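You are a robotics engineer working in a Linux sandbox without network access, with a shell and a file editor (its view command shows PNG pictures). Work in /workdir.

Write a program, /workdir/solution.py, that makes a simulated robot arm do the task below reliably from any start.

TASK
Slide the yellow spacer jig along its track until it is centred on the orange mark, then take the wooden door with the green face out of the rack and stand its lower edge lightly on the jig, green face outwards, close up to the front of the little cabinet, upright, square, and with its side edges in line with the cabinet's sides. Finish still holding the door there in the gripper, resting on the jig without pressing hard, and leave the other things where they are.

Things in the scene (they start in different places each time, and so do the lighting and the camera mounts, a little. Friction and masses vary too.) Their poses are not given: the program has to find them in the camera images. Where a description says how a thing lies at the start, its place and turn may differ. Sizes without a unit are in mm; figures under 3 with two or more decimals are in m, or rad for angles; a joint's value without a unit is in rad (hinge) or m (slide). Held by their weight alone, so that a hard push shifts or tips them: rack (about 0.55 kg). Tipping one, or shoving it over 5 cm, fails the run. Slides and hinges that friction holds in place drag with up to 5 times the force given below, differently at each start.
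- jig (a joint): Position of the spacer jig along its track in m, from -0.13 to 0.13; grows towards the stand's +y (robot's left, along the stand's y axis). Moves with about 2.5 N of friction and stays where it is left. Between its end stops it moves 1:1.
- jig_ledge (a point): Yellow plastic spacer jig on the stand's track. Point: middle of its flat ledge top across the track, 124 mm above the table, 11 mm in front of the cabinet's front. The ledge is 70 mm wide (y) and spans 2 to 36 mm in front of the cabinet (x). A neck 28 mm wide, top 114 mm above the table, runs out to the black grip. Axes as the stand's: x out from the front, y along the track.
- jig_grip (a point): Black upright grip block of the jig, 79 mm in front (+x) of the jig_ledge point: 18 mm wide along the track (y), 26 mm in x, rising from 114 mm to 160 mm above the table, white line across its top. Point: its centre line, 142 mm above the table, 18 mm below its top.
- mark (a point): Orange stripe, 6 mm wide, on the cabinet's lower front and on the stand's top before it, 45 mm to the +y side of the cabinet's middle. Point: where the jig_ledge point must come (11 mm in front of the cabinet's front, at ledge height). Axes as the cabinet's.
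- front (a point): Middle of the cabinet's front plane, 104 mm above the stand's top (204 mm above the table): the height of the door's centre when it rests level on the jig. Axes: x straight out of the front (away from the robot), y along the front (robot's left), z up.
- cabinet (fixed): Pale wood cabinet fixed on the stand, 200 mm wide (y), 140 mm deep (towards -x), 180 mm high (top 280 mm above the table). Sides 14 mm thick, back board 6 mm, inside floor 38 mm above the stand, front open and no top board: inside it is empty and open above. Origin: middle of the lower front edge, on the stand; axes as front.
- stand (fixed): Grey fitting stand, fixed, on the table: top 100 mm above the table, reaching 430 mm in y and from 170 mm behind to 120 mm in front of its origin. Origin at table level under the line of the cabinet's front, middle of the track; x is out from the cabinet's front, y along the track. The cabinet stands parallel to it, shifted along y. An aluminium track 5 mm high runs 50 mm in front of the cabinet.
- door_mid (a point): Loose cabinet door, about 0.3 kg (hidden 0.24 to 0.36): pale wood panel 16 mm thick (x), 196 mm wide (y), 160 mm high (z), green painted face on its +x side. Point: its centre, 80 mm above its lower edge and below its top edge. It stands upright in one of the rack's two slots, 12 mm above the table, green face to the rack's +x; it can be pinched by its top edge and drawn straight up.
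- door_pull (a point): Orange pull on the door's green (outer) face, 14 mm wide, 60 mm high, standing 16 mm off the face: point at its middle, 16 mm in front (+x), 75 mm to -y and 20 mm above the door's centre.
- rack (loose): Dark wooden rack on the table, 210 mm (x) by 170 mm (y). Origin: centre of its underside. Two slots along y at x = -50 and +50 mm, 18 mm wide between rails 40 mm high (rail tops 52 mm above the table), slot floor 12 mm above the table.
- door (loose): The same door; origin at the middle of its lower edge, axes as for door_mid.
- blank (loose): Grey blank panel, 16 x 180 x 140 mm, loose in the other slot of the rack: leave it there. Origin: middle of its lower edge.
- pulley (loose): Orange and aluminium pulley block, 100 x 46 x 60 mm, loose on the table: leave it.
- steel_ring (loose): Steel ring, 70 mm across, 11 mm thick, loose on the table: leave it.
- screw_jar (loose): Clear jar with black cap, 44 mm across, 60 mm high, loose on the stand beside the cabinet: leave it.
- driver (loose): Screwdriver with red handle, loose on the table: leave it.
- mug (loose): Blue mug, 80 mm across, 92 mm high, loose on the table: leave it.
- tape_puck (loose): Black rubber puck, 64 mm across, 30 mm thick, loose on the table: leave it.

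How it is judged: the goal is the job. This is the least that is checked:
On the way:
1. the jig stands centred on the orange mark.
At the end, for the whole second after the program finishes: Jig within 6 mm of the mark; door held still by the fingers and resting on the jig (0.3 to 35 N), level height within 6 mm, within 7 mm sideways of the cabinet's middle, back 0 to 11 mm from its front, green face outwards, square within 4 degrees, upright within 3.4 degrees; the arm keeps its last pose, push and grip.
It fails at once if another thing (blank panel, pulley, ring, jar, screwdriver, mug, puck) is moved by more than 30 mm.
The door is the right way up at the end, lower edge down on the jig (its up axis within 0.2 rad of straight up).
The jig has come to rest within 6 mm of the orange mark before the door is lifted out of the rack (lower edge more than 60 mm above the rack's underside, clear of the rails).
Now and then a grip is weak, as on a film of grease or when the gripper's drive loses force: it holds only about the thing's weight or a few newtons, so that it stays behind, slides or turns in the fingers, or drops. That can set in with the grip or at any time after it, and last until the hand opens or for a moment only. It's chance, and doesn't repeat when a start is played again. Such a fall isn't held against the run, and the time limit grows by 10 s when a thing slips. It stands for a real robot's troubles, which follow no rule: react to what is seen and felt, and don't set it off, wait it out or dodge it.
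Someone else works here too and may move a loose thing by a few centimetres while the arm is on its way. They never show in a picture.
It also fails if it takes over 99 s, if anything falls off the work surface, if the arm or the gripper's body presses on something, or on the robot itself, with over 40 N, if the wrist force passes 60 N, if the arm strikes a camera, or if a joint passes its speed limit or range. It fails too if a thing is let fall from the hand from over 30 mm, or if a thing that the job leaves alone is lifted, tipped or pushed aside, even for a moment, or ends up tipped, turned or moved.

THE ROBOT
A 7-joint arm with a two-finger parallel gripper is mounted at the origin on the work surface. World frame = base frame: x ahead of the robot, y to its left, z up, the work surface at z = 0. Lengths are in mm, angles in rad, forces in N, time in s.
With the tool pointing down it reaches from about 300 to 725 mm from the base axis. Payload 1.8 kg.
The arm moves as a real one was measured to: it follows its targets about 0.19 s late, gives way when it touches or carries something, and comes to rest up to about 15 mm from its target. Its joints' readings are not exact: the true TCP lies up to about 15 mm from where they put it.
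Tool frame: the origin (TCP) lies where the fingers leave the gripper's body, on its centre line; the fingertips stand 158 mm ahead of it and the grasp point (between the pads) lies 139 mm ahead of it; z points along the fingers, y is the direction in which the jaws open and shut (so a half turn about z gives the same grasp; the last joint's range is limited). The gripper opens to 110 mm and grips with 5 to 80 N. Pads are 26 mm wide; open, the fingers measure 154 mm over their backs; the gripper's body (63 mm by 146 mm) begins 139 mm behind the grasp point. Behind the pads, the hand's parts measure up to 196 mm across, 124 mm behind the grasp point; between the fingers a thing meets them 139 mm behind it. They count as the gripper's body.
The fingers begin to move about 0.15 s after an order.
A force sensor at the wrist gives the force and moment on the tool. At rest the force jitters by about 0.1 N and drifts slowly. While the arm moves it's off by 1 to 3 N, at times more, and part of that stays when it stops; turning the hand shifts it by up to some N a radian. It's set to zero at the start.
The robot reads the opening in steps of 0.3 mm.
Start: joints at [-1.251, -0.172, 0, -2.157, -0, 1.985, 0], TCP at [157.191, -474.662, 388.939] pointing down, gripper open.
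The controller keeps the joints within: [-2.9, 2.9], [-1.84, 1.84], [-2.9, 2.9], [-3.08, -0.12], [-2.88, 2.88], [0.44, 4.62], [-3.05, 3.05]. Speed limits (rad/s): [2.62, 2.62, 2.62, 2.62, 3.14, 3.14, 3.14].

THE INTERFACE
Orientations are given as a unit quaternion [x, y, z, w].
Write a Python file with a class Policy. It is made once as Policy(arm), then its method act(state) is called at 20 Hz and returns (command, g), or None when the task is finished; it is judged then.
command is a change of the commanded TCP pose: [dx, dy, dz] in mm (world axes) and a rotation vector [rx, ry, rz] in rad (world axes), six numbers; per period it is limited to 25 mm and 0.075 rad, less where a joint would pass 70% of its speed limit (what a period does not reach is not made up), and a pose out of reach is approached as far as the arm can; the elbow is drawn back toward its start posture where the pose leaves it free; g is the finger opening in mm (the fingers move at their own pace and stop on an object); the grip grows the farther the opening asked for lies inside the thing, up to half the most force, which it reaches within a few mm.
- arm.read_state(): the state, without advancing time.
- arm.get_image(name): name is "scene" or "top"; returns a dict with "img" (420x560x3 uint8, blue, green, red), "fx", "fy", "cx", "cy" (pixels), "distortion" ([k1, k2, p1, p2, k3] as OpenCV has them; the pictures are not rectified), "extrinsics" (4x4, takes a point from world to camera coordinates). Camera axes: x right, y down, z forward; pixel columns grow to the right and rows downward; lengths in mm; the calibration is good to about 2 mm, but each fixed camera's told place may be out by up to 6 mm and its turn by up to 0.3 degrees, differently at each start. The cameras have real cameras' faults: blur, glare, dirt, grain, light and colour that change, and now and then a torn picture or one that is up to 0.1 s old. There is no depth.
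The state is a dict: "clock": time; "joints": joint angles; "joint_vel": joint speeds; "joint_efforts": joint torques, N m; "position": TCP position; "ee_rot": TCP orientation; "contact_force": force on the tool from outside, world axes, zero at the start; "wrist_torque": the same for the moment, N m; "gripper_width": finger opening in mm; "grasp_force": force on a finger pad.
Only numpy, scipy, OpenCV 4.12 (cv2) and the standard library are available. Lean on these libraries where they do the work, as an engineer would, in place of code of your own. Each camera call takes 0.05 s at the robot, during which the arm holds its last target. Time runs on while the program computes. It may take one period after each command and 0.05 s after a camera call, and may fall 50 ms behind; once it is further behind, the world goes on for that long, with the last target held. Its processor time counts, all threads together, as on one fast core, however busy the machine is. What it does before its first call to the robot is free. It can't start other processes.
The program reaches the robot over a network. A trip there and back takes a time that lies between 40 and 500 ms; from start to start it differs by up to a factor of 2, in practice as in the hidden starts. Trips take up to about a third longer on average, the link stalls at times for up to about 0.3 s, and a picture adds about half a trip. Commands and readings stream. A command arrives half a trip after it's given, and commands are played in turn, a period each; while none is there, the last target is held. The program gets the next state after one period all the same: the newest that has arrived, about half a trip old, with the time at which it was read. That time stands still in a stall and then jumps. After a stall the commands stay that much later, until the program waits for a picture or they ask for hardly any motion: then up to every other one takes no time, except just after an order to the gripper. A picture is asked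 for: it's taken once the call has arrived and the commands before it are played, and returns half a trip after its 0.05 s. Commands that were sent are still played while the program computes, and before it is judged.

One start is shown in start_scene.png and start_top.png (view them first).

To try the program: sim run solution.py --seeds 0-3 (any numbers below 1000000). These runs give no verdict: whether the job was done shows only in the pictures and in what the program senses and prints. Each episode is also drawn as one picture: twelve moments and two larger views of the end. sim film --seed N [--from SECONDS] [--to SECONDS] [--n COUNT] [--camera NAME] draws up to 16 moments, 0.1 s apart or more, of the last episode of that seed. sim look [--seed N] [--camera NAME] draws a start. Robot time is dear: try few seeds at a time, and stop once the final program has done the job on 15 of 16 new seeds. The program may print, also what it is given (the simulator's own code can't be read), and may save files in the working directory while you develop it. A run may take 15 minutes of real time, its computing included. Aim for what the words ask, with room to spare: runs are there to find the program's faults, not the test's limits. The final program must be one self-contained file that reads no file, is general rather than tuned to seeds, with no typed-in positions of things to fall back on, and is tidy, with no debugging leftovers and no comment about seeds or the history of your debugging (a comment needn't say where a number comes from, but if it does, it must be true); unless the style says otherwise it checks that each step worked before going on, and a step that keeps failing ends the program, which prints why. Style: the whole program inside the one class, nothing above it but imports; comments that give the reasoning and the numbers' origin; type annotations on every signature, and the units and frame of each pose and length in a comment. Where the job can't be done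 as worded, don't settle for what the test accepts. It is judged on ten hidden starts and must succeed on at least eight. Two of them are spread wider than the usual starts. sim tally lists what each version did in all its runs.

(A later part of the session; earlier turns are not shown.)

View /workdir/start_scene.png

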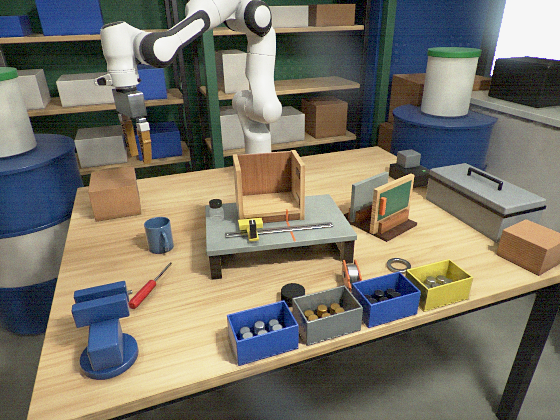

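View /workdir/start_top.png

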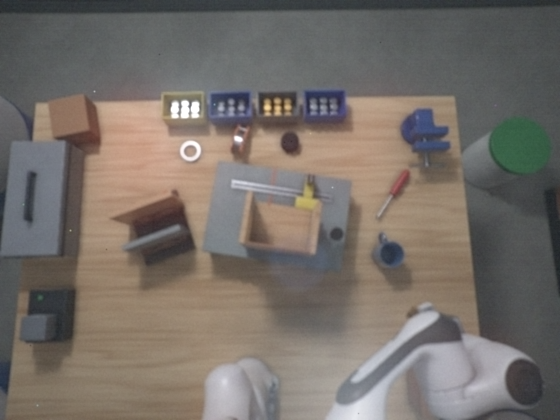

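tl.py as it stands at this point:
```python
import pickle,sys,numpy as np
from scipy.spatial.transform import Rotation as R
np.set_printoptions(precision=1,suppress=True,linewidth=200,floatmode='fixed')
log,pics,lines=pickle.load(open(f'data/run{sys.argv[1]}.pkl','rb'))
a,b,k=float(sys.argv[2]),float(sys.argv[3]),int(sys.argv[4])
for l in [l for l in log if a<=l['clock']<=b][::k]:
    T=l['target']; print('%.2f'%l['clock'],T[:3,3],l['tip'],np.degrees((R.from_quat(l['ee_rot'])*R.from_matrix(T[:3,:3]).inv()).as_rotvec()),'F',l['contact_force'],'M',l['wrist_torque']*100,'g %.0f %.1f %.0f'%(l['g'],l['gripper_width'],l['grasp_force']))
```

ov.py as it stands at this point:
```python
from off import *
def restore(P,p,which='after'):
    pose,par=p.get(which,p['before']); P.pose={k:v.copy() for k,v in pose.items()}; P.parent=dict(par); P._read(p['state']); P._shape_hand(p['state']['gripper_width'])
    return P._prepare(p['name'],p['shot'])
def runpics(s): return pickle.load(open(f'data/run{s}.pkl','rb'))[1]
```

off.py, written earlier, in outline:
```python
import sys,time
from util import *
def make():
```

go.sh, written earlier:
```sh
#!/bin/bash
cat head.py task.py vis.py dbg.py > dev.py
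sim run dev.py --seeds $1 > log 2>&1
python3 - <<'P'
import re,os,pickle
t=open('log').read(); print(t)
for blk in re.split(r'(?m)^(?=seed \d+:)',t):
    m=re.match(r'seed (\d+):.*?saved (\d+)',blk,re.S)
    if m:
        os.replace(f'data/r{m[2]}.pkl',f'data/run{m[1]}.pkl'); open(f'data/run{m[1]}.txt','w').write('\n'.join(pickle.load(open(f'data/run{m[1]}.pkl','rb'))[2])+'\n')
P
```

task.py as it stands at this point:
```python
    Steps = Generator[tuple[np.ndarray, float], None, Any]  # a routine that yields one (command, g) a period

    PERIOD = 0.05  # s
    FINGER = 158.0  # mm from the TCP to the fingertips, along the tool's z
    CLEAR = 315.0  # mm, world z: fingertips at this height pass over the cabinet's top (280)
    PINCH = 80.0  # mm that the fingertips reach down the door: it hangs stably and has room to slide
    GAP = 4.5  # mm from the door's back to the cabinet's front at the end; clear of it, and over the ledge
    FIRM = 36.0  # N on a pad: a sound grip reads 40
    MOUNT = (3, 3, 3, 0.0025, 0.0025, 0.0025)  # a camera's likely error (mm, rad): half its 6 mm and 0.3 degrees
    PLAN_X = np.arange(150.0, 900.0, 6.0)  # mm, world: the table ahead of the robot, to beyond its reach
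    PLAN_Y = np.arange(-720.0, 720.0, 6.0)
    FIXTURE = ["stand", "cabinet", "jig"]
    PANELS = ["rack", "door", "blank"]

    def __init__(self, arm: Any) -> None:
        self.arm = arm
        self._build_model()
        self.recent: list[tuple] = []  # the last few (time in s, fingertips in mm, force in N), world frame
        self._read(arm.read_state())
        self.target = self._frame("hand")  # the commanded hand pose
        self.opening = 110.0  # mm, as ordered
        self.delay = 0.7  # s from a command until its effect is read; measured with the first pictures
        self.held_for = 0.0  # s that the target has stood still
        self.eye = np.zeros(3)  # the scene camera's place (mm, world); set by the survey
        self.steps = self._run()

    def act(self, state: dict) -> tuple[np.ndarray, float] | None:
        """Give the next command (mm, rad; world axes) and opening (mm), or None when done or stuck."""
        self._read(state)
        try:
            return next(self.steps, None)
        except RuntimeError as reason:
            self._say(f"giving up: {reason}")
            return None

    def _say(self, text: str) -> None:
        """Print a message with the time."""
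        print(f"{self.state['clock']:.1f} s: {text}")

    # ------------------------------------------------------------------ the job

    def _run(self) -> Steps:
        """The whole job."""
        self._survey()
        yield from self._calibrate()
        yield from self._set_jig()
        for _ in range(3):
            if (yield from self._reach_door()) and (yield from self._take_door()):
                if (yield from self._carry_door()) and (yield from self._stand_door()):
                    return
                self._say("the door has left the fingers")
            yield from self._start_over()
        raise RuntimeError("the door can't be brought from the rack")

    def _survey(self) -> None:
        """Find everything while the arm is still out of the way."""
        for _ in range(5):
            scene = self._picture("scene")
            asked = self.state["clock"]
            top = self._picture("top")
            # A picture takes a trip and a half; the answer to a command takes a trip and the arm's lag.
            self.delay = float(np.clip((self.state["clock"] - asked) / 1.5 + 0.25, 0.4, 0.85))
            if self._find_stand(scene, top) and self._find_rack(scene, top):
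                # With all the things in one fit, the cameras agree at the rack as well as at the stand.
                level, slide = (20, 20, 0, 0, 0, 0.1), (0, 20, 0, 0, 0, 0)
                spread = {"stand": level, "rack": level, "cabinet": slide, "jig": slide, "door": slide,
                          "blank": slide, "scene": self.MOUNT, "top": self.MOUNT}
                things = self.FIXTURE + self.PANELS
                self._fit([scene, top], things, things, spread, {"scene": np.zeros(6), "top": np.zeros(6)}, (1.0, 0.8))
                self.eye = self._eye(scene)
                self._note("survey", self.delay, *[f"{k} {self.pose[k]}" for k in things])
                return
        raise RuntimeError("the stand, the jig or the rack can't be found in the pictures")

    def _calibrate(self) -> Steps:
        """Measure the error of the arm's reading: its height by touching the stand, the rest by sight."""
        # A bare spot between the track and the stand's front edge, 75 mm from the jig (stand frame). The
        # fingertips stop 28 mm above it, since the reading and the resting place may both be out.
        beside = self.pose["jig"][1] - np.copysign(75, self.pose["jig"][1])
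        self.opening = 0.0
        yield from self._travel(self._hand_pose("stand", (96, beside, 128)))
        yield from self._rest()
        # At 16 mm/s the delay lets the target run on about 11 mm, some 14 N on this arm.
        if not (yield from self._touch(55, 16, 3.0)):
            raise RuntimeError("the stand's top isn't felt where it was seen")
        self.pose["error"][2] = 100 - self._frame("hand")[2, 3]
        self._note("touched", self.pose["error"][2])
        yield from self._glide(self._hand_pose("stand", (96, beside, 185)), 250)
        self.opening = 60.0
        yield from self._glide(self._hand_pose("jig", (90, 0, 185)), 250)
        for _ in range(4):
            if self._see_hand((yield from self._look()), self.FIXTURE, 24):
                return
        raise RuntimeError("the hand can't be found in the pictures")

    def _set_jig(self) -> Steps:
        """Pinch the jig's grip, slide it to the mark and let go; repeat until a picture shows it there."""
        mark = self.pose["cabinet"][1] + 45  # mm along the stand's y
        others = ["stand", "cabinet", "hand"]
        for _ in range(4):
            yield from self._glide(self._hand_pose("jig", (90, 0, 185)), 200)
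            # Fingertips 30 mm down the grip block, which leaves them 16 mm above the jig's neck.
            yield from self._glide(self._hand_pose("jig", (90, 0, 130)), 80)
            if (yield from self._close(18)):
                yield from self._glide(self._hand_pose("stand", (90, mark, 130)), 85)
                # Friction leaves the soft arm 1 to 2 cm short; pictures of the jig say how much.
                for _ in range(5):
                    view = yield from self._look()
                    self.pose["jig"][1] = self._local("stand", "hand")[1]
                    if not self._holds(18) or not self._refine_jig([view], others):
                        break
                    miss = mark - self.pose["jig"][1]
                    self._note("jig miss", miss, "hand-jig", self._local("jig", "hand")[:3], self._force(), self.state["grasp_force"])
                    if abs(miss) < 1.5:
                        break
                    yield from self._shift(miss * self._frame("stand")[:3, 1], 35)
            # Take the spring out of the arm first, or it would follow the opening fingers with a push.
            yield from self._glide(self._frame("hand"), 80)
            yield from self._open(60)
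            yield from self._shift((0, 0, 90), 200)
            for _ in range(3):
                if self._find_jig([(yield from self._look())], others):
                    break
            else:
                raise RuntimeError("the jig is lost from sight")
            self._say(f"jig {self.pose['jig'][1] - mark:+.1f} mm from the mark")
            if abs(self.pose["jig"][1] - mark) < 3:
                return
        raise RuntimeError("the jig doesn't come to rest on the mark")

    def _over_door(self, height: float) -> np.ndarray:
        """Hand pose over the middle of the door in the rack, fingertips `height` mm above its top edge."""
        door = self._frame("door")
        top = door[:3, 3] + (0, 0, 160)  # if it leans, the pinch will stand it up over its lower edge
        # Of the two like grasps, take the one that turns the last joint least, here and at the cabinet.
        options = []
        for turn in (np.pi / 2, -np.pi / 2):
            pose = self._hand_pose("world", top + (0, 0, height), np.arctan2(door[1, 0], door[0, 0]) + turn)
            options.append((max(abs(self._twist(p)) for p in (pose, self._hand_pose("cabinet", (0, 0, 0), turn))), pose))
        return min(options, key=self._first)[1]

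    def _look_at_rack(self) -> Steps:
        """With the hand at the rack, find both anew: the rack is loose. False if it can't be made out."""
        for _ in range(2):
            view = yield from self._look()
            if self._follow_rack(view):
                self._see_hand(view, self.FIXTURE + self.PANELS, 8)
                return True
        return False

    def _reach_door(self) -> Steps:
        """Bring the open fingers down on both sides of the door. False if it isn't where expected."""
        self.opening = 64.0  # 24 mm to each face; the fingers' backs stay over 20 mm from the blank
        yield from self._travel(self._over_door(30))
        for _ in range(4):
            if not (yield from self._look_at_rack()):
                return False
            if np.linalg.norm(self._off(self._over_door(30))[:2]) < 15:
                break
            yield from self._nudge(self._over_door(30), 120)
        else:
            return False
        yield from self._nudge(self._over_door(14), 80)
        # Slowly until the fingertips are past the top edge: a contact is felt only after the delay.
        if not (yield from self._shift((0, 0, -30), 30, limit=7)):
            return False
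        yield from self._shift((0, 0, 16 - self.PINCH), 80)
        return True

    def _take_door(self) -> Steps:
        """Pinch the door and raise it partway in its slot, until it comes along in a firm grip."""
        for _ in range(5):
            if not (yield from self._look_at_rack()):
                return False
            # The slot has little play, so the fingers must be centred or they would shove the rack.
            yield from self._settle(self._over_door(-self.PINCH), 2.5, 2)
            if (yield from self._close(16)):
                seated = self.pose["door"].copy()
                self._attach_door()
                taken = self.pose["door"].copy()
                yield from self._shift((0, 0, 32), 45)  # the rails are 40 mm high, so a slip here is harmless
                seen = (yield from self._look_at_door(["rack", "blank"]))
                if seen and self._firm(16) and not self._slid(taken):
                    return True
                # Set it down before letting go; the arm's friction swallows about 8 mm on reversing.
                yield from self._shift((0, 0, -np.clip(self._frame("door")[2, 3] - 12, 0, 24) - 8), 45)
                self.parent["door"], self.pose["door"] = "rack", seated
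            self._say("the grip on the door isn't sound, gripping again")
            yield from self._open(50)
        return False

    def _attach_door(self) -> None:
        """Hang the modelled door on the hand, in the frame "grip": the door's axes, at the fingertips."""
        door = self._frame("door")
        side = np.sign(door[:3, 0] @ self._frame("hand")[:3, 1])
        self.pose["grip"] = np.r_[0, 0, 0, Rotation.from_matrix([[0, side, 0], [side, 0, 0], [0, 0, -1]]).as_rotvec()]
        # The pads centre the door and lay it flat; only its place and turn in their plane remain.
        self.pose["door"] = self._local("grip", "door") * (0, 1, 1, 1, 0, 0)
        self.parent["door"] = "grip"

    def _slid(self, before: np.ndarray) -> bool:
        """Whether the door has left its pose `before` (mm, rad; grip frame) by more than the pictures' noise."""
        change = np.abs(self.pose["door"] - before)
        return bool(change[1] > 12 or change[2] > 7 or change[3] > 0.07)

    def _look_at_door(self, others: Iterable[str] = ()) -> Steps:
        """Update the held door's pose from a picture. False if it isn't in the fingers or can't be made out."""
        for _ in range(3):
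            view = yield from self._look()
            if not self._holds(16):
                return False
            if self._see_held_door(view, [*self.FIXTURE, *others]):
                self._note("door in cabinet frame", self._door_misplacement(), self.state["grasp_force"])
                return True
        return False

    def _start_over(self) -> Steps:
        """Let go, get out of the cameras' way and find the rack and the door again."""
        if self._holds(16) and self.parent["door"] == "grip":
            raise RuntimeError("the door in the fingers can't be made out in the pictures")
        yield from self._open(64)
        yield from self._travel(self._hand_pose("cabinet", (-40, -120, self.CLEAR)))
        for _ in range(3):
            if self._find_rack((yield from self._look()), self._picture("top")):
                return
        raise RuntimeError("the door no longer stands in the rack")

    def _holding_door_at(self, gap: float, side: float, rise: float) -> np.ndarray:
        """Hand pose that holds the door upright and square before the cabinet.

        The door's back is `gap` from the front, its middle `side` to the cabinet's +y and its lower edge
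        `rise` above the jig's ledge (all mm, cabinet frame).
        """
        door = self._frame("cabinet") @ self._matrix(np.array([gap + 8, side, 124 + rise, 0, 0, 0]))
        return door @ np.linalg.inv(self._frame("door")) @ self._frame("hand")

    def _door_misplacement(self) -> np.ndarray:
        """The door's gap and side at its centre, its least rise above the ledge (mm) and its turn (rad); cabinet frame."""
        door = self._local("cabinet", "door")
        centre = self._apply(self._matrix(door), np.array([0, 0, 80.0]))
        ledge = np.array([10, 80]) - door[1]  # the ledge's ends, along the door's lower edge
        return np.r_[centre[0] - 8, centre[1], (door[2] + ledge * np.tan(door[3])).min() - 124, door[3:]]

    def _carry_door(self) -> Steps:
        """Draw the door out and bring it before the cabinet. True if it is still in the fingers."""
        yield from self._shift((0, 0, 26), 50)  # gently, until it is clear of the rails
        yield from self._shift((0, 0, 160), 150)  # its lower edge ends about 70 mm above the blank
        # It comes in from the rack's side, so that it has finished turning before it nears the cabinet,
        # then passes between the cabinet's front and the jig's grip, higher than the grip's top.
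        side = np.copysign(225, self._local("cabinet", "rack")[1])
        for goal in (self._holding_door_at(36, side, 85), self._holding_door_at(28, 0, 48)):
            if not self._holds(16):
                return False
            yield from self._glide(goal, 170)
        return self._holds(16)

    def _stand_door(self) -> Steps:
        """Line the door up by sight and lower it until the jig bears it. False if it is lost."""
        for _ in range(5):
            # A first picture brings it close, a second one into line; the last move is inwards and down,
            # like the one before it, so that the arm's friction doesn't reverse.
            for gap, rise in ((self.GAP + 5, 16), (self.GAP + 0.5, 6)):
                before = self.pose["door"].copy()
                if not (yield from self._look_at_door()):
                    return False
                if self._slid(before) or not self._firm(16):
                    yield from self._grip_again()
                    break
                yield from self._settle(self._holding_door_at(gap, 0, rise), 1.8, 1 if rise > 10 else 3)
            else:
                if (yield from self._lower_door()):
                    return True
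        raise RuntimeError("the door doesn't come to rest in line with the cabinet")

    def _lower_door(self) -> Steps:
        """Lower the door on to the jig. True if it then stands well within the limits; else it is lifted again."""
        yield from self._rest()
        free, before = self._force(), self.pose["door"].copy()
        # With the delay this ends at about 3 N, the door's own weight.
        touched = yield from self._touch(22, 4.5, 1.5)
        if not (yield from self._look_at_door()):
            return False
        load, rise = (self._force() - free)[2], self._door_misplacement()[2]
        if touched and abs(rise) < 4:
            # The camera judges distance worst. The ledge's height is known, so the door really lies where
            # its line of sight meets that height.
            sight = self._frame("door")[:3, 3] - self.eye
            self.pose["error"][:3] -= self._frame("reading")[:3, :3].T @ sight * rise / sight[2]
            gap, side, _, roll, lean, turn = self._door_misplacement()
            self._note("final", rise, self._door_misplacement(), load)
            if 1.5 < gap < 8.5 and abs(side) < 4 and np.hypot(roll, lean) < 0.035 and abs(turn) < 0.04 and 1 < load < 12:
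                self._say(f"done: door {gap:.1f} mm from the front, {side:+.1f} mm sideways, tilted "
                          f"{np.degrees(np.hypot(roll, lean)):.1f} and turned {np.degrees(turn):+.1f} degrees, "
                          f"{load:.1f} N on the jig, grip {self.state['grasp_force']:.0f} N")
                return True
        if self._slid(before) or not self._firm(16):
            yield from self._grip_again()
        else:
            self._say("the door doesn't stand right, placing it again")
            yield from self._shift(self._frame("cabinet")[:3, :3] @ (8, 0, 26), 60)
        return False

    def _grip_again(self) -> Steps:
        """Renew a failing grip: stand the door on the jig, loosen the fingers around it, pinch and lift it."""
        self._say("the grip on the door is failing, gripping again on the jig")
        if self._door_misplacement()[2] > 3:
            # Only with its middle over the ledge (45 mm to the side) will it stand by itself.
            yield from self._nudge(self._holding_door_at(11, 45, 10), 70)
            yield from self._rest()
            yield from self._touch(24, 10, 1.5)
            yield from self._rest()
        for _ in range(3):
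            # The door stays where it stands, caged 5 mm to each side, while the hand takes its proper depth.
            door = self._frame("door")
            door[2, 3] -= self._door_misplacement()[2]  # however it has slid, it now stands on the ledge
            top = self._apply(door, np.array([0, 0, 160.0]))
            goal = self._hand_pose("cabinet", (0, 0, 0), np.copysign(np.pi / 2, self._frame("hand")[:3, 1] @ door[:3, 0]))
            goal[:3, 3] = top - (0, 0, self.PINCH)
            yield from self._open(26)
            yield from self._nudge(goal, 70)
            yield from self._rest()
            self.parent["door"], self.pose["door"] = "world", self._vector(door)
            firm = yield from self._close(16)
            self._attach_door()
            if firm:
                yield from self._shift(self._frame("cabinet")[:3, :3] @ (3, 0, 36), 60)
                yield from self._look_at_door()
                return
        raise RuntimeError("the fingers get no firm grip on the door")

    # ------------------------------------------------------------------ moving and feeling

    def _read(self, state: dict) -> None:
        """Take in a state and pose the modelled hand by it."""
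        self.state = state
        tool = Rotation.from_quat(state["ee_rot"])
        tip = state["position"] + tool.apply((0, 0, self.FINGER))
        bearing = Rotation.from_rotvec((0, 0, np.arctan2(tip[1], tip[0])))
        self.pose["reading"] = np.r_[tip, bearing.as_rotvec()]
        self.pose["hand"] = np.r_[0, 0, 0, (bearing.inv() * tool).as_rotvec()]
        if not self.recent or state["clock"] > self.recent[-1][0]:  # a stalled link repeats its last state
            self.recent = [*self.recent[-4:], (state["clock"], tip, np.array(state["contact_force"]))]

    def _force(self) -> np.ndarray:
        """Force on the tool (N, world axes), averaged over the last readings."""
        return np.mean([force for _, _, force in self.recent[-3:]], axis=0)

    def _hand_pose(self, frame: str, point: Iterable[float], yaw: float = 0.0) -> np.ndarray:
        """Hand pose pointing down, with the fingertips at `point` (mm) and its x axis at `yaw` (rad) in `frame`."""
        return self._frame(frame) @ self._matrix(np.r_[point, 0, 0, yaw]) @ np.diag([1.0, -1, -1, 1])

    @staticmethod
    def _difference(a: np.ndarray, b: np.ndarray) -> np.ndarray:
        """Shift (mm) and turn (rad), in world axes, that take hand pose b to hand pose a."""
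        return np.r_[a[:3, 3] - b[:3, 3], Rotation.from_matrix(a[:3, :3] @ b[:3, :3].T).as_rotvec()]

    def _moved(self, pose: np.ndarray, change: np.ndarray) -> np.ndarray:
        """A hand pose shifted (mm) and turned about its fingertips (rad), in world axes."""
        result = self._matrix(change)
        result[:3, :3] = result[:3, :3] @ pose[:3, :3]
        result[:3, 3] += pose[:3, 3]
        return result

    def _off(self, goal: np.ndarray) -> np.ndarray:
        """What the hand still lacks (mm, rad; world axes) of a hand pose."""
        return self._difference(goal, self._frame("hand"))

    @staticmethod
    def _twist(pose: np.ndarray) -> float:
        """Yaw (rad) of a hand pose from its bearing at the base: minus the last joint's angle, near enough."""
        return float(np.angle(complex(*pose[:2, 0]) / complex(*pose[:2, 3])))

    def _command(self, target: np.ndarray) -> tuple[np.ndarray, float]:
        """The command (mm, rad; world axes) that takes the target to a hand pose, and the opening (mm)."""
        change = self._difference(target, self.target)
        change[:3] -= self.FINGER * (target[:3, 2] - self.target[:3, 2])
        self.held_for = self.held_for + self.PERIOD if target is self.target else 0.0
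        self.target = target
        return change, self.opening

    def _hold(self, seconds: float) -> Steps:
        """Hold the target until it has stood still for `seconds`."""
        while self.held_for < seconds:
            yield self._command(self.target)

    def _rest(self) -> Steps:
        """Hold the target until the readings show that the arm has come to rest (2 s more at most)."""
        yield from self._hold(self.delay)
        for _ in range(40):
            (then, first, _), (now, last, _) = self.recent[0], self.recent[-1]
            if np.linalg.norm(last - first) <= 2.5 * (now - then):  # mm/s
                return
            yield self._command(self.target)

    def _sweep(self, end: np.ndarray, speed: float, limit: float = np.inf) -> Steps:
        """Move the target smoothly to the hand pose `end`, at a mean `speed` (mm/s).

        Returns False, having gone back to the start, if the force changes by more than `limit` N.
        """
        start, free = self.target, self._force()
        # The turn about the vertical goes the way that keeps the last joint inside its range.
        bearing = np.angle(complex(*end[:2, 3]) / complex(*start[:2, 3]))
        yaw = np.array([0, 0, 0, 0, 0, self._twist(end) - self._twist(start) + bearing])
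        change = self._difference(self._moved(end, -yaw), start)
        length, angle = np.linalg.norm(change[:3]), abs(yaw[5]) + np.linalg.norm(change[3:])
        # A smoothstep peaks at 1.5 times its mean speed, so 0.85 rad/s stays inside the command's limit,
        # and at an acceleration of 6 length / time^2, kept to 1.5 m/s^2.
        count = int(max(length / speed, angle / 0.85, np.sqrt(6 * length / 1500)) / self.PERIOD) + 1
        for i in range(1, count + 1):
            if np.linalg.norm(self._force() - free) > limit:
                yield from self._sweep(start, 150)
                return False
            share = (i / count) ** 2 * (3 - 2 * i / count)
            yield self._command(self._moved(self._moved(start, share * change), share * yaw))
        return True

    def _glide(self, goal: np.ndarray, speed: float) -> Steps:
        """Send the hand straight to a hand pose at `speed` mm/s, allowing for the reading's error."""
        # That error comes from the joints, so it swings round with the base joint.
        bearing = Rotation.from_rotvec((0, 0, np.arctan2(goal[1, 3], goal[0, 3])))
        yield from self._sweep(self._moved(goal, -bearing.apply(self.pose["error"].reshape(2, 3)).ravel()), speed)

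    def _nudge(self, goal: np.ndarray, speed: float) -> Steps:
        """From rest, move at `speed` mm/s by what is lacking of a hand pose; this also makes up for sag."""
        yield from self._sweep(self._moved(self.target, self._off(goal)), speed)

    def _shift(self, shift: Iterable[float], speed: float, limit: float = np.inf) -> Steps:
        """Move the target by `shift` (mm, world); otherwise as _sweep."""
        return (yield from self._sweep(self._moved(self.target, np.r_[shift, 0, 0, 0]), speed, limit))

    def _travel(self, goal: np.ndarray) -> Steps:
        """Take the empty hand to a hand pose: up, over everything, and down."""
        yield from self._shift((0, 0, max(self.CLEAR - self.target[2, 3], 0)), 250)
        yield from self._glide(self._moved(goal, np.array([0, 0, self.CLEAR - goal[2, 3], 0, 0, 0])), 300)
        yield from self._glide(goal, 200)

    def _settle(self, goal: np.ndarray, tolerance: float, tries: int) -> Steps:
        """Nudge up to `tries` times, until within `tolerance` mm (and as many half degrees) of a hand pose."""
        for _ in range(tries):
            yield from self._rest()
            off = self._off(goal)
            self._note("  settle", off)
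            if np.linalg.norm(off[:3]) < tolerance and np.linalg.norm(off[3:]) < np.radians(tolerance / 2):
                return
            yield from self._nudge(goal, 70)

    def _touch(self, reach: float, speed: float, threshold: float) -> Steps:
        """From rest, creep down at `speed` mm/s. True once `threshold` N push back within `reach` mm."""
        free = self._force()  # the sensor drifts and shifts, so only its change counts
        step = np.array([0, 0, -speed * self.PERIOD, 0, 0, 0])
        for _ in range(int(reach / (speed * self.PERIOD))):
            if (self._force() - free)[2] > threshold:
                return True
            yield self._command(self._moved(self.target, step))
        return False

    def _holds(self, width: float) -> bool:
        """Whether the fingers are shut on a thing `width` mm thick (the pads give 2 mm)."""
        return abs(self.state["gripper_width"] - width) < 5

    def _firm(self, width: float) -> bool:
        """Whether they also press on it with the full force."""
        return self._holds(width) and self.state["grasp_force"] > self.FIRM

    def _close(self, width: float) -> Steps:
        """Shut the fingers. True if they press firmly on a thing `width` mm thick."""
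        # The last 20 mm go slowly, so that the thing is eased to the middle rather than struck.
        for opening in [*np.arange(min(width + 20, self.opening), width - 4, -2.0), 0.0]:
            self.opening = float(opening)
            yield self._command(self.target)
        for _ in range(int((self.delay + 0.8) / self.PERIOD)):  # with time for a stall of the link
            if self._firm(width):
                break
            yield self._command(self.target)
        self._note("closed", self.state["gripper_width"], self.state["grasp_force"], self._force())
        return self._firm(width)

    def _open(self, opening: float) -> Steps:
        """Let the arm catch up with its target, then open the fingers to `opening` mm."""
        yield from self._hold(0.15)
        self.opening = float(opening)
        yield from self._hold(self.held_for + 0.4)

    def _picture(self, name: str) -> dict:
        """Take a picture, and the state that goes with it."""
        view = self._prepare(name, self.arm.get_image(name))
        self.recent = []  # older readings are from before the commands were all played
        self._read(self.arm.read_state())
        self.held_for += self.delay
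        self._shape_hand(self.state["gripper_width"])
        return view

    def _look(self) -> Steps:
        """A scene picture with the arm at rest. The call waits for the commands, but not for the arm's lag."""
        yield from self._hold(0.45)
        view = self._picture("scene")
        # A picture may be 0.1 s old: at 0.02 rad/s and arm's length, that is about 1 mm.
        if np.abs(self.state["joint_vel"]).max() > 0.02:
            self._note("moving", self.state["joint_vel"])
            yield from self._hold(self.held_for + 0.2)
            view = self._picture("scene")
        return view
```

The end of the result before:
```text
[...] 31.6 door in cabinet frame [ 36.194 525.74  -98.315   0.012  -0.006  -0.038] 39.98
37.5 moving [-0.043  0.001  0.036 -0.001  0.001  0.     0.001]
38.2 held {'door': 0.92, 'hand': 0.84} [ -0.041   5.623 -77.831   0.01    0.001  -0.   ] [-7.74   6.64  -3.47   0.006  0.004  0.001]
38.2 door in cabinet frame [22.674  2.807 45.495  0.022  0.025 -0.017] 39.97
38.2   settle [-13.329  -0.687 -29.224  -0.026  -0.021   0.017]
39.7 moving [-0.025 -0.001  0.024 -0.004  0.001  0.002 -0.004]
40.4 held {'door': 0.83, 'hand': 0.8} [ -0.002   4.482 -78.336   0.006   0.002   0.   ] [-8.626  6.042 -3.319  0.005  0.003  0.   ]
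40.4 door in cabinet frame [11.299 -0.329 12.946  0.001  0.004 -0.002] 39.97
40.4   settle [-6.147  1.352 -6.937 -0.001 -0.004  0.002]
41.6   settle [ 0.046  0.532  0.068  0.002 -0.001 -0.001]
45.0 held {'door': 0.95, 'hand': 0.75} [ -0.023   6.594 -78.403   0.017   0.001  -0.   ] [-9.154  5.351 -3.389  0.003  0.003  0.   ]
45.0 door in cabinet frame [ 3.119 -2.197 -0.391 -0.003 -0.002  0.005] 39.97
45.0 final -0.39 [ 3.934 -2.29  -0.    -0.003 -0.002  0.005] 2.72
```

```bash
cd /workdir; python3 tl.py 12 39 46 4 | cut -c1-110; python3 - <<'E'
from ov import *
log,_,_=pickle.load(open('data/run12.pkl','rb'))
for l in [l for l in log if 36<l['clock']<46][::10]: print('%.1f'%l['clock'],l['joints'])
P=make(); o=[]; o2=[]
for s,idx in ((14,(0,3,4,5,8)),):
  pics=runpics(s)
  for i in idx:
    v=restore(P,pics[i]); pres=['hand','jig','stand','cabinet']
    c=P._project(v,P._apply(P._frame('jig'),np.array([50,0,130.]))).astype(int); lo=c-(24,22);k=8
    im=crop(v['img'].astype('uint8'),*lo,*(lo+(48,44)),k); o2.append(im.copy())
    for n,col in (('jig',(255,0,255)),):
        for p in P._project(v,P._apply(P._frame(n),P._edges(v,n,pres))):
            q=(((p-lo)+.5)*k-.5)*16; cv2.line(im,tuple(q[0].astype(int)),tuple(q[4].astype(int)),col,1,cv2.LINE_AA,4)
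    o.append(im)
cv2.imwrite('pics/z.png',np.vstack([np.hstack(o),np.hstack(o2)]))
E
```

View /workdir/pics/z.png

```text
39.02 [500.8 -39.1 242.4] [508.2 -37.0 249.9] [ 1.1  2.3 -1.5] F [ 0.5 -0.2 -2.1] M [-15.3   0.3  -0.6] g 0 14
39.21 [493.2 -38.7 229.3] [508.2 -37.0 249.9] [ 1.7  2.9 -2.0] F [ 0.4 -0.0 -2.1] M [-15.6   0.5  -1.2] g 0 14
39.41 [492.8 -38.7 228.5] [508.3 -36.7 248.3] [ 1.7  2.8 -2.0] F [ 0.8 -0.3 -1.6] M [-16.7  -2.7  -1.6] g 0 14
39.62 [492.8 -38.7 228.5] [504.2 -35.5 237.6] [ 1.5  2.4 -1.6] F [ 1.1 -0.4 -1.7] M [-14.3  -0.2  -1.7] g 0 14
39.78 [492.4 -39.2 227.2] [491.8 -34.9 222.1] [ 1.2  2.1 -1.2] F [ 0.5 -0.8 -2.5] M [-11.9   6.4  -1.6] g 0 14
40.62 [490.5 -41.9 220.0] [491.7 -34.9 221.9] [ 1.5  1.7 -0.9] F [ 0.4  0.0 -2.1] M [-9.1  6.5 -0.6] g 0 14.1 
40.85 [490.5 -41.9 220.0] [491.7 -34.9 221.9] [ 1.5  1.7 -0.9] F [ 0.4  0.0 -2.1] M [-9.6  6.7 -1.3] g 0 14.1 
41.05 [490.5 -41.9 220.0] [491.8 -35.4 220.3] [ 1.4  1.6 -0.9] F [ 1.3  0.1 -1.8] M [-6.0  4.5 -1.4] g 0 14.1 
41.22 [490.5 -41.9 220.0] [490.1 -36.9 214.7] [ 1.0  1.7 -0.8] F [ 0.8 -0.5 -2.7] M [-8.8 10.1 -1.8] g 0 14.1 
41.46 [490.5 -41.9 220.0] [489.1 -37.3 212.5] [ 0.9  1.7 -0.9] F [ 1.0 -0.1 -2.0] M [-6.8  8.5 -2.4] g 0 14.1 
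41.65 [490.5 -41.9 219.4] [489.3 -37.6 212.8] [ 0.9  1.7 -0.9] F [ 0.7  0.1 -2.0] M [-6.4  7.3 -1.7] g 0 14.1 
41.85 [490.5 -41.9 218.5] [489.3 -37.9 212.9] [ 0.8  1.7 -0.9] F [ 0.8  0.1 -2.1] M [-5.7  7.9 -1.8] g 0 14.1 
42.06 [490.5 -41.9 217.6] [489.3 -38.2 213.0] [ 0.7  1.7 -0.9] F [ 0.5  0.2 -2.2] M [-5.8  7.4 -1.6] g 0 14.1 
42.26 [490.5 -41.9 216.7] [489.4 -38.5 212.8] [ 0.6  1.6 -0.9] F [ 0.3  0.2 -2.4] M [-5.5  6.8 -2.0] g 0 14.1 
42.46 [490.5 -41.9 215.8] [489.2 -38.7 212.1] [ 0.6  1.6 -0.9] F [ 0.4  0.1 -2.0] M [-5.0  7.3 -1.5] g 0 14.1 
42.66 [490.5 -41.9 214.9] [489.0 -38.9 211.3] [ 0.5  1.6 -1.0] F [ 0.5  0.0 -2.0] M [-4.2  7.6 -1.4] g 0 14.1 
42.85 [490.5 -41.9 214.0] [488.9 -39.1 210.5] [ 0.5  1.6 -1.0] F [ 0.5  0.0 -2.1] M [-3.5  7.4 -0.9] g 0 14.1 
43.06 [490.5 -41.9 213.1] [488.7 -39.3 209.7] [ 0.4  1.6 -1.0] F [ 0.6 -0.2 -2.0] M [-3.7  7.4 -0.9] g 0 14.1 
43.25 [490.5 -41.9 212.2] [488.6 -39.5 209.0] [ 0.4  1.6 -1.0] F [ 0.5 -0.1 -2.2] M [-4.0  7.7 -1.2] g 0 14.1 
43.44 [490.5 -41.9 211.3] [488.4 -39.6 208.2] [ 0.4  1.6 -1.0] F [ 0.7 -0.3 -2.2] M [-3.0  7.5 -0.5] g 0 14.1 
43.64 [490.5 -41.9 210.4] [488.3 -39.8 207.5] [ 0.3  1.6 -1.0] F [ 0.7  0.2 -2.0] M [-3.0  8.7 -1.6] g 0 14.1 
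43.82 [490.5 -41.9 209.5] [488.2 -40.0 206.9] [ 0.3  1.6 -1.0] F [ 0.5 -0.1 -1.5] M [ 3.2 14.0  0.0] g 0 14.1 
44.03 [490.5 -41.9 208.6] [488.3 -40.1 206.8] [ 0.3  1.5 -0.9] F [ 0.3  0.1 -1.3] M [ 3.6 15.8  0.4] g 0 14.1 
44.23 [490.5 -41.9 207.7] [488.4 -40.4 206.6] [ 0.2  1.5 -0.9] F [ 0.4 -0.0 -0.9] M [ 7.0 19.8  1.1] g 0 14.1 
44.46 [490.5 -41.9 206.8] [488.5 -40.6 206.3] [ 0.2  1.5 -0.9] F [ 0.4 -0.2 -0.5] M [ 9.6 23.5  1.6] g 0 14.1 
44.65 [490.5 -41.9 206.8] [488.6 -40.7 206.2] [ 0.2  1.4 -0.9] F [-0.0  0.1  0.2] M [14.2 27.2  1.9] g 0 14.1 
44.85 [490.5 -41.9 206.8] [488.7 -40.8 206.1] [ 0.1  1.4 -0.9] F [-0.1  0.1  0.7] M [15.5 34.3  1.9] g 0 14.1 
45.65 [491.3 -42.0 209.5] [488.8 -40.8 206.1] [ 0.1  1.4 -0.8] F [0.1 0.3 1.0] M [23.4 37.6  1.7] g 0 14.1 40
45.86 [495.7 -42.6 223.6] [488.8 -40.8 206.1] [ 0.1  1.4 -0.8] F [-0.1  0.3  1.1] M [24.1 38.1  2.3] g 0 14.1 
36.0 [ 0.518  0.281  0.002 -1.408 -0.003  1.702 -1.27 ]
36.3 [ 0.461  0.198 -0.057 -1.542  0.007  1.73  -1.208]
37.0 [ 0.392  0.074 -0.097 -1.727  0.012  1.79  -1.143]
37.5 [ 0.3   -0.024 -0.15  -1.882  0.012  1.839 -1.257]
38.0 [ 0.177 -0.118 -0.222 -2.03   0.004  1.892 -1.442]
39.3 [ 0.117 -0.134 -0.197 -2.059  0.002  1.907 -1.483]
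39.8 [ 0.095 -0.165 -0.167 -2.154 -0.011  1.985 -1.484]
40.9 [ 0.062 -0.19  -0.132 -2.198 -0.015  2.011 -1.484]
41.4 [ 0.043 -0.19  -0.114 -2.223 -0.021  2.035 -1.484]
41.9 [ 0.025 -0.19  -0.097 -2.223 -0.021  2.036 -1.484]
42.4 [ 0.009 -0.19  -0.082 -2.225 -0.021  2.039 -1.484]
42.9 [-0.003 -0.19  -0.07  -2.231 -0.021  2.045 -1.484]
43.4 [-0.013 -0.19  -0.06  -2.236 -0.021  2.05  -1.484]
43.9 [-0.022 -0.19  -0.052 -2.241 -0.021  2.056 -1.485]
44.4 [-0.03  -0.19  -0.045 -2.242 -0.021  2.058 -1.487]
44.9 [-0.035 -0.19  -0.039 -2.243 -0.021  2.061 -1.488]
```

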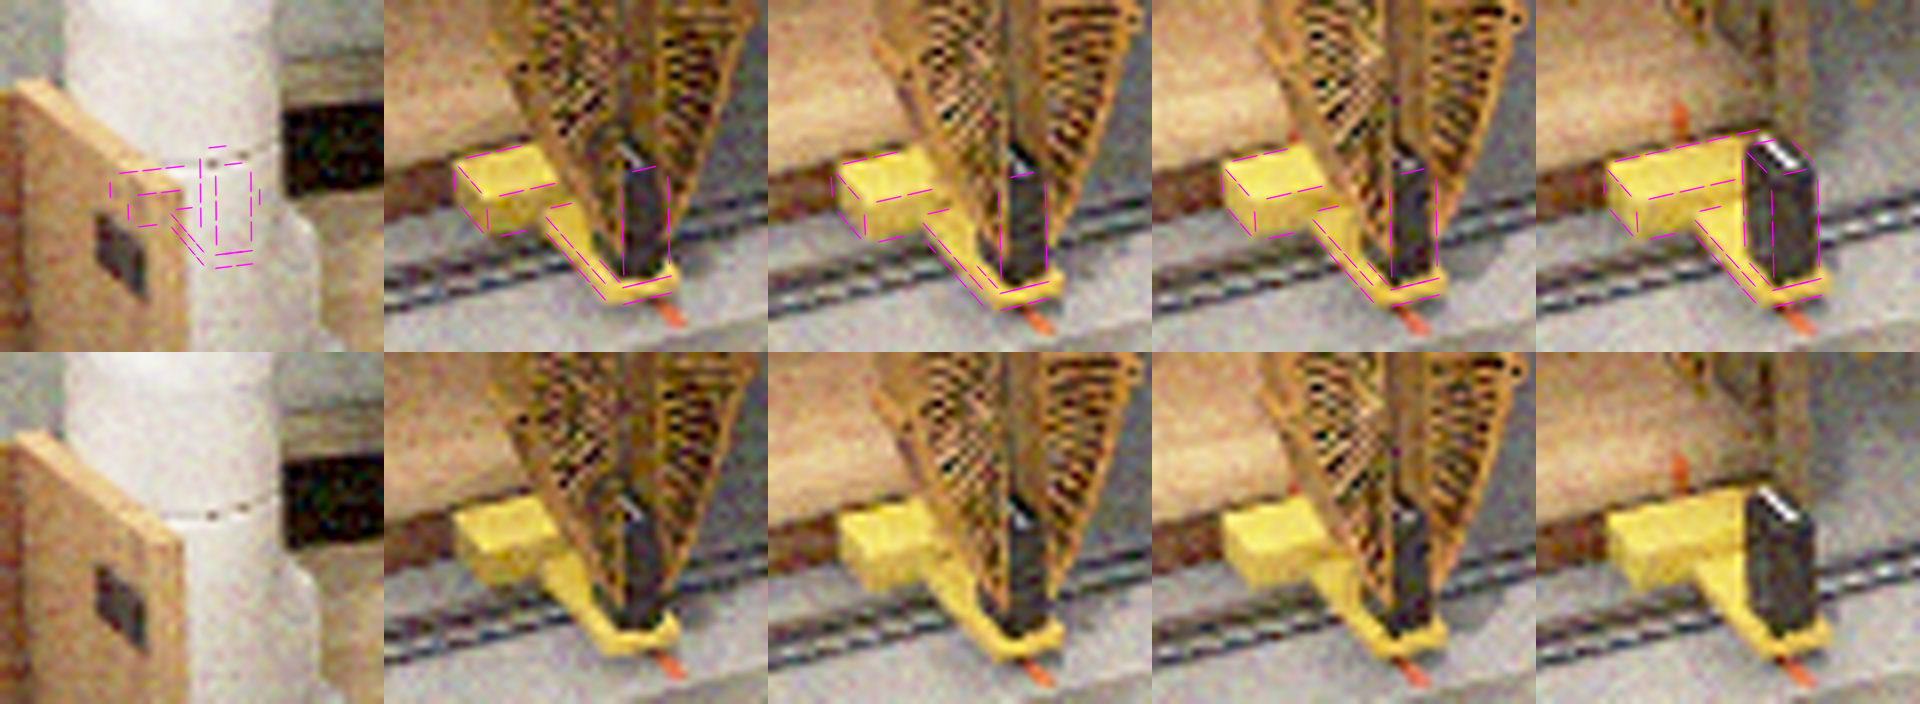

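```bash
cd /workdir; python3 - <<'E'
def rep(s,a,b):
    assert a in s,a
    return s.replace(a,b)
s=open('task.py').read()
s=rep(s,'''                for _ in range(5):
                    view = yield from self._look()
                    self.pose["jig"][1] = self._local("stand", "hand")[1]
                    if not self._holds(18) or not self._refine_jig([view], others):
                        break
                    miss = mark - self.pose["jig"][1]
''','''                offsets = []  # of the jig from the hand: constant, but noisy while the fingers hide so much
                for _ in range(5):
                    view = yield from self._look()
                    hand = self.pose["jig"][1] = self._local("stand", "hand")[1]
                    if not self._holds(18) or not self._refine_jig([view], others):
                        break
                    offsets.append(self.pose["jig"][1] - hand)
                    miss = mark - hand - np.mean(offsets)
''')
s=rep(s,'''        if not (yield from self._touch(55, 16, 3.0)):''','''        if not (yield from self._touch(self._frame("hand"), 55, 16, 3.0)):''')
s=rep(s,"self._touch(22, 4.5, 1.5)","self._touch(self._holding_door_at(self.GAP, 0, 0), 22, 4.5, 1.5)")
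s=rep(s,"self._touch(24, 10, 1.5)","self._touch(self._holding_door_at(11, 45, 0), 24, 10, 1.5)")
a=s.index("    def _touch"); b=s.index("    def _holds")
s=s[:a]+'''    def _touch(self, line: np.ndarray, reach: float, speed: float, threshold: float) -> Steps:
        """From rest, creep down the vertical through the hand pose `line`, at `speed` mm/s.

        True once `threshold` N push back, within `reach` mm.
        """
        free = self._force()  # the sensor drifts and shifts, so only its change counts
        for _ in range(int(reach / (speed * self.PERIOD))):
            if (self._force() - free)[2] > threshold:
                return True
            # The hand wanders as the elbow swings back. A gain of 0.5 / delay holds it without hunting.
            step = self._off(line) * self.PERIOD * 0.5 / self.delay
            step[2] = -speed * self.PERIOD
            yield self._command(self._moved(self.target, step))
        return False

'''+s[b:]
open('task.py','w').write(s)
E
cat > gam.py <<'E'
from off import *
for g in (.5,.75,1,1.4):
    out=[];js=[]
    for s in range(0,12):
        P=make(); P._note=lambda *a:None; d=load(s)
        def prep(n,k=0):
            v=P._prepare(n,d[n][k]); sm=cv2.GaussianBlur((v['img']/255)**g*255,(0,0),.7)*{.5:1,.75:.85,1:.8,1.4:.8}[g]
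            v['gx']=cv2.Sobel(sm,5,1,0,scale=.125); v['gy']=cv2.Sobel(sm,5,0,1,scale=.125); return v
        sc,tp=prep('scene'),prep('top'); P._find_stand(sc,tp); P._find_rack(sc,tp); N=P.FIXTURE+P.PANELS; r=[]
        for n in N:
            px=P._project(sc,P._apply(P._frame(n),P._edges(sc,n,N))); nr,fd,st=P._match(sc,px,1.); e=abs(((fd-px[:,2])*nr).sum(1)); r.append(((e<.5)&(st>.25)).mean())
        out.append(r); js.append(P.pose['jig'][1]-P.pose['cabinet'][1])
    print(g,np.mean(out,0),np.array(js).round(1))
E
python3 gam.py
cat > inj.py <<'E'

_Dbg = Policy
class Policy(_Dbg):
    fault=None; used=False; lows=0
    def mode(self):
        return MODES.get(int(abs(self.pics[0]['shot']['extrinsics'][0,3])*1000)) if self.pics else None
    def arm_fault(self,g,after=0):
        if not self.used: self.used=True; self.fault=[g,after]; self._note('INJECT',g)
    def _carry_door(self):
        if self.mode()=='A': self.arm_fault(15.2,50)
        return (yield from super()._carry_door())
    def _lower_door(self):
        if self.mode()=='B': self.arm_fault(17.5,0)
        return (yield from super()._lower_door())
    def _close(self,w):
        r=yield from super()._close(w)
        if self.mode()=='C' and w==18: self.arm_fault(50,5)
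        if self.mode()=='D' and w==16: self.arm_fault(17.5,5)
        return r
    def act(self,state):
        r=super().act(state)
        if r is not None and self.fault:
            if r[1]>20: self.fault=None
            elif self.fault[1]>0: self.fault[1]-=1
            else: r=(r[0],self.fault[0])
        return r
MODES={89106:'A',87408:'B',81452:'C',95702:'D'}
E
sed 's/dbg.py >/dbg.py inj.py >/' go.sh > goi.sh; chmod +x goi.sh
```

```text
0.5 [0.838 0.745 0.627 0.481 0.661 0.562] [ -43.8  -60.2  -98.5  -59.5  -38.8  -88.8  -69.2  -78.8 -110.1 -106.6  -48.8  -73.7]
0.75 [0.839 0.743 0.634 0.469 0.657 0.576] [ -43.9  -60.4  -98.6  -58.3  -38.8  -88.7  -69.2  -78.8 -110.1 -106.6  -48.7  -73.7]
1 [0.848 0.741 0.639 0.471 0.654 0.543] [ -43.9  -60.5  -98.6  -57.7  -38.8  -88.6  -69.3  -78.8 -110.1 -106.6  -48.7  -73.8]
1.4 [0.848 0.733 0.632 0.461 0.637 0.523] [ -44.   -60.8  -98.7  -56.7  -38.9  -88.6  -69.3  -78.9 -110.1 -106.7  -48.8  -73.8]
```

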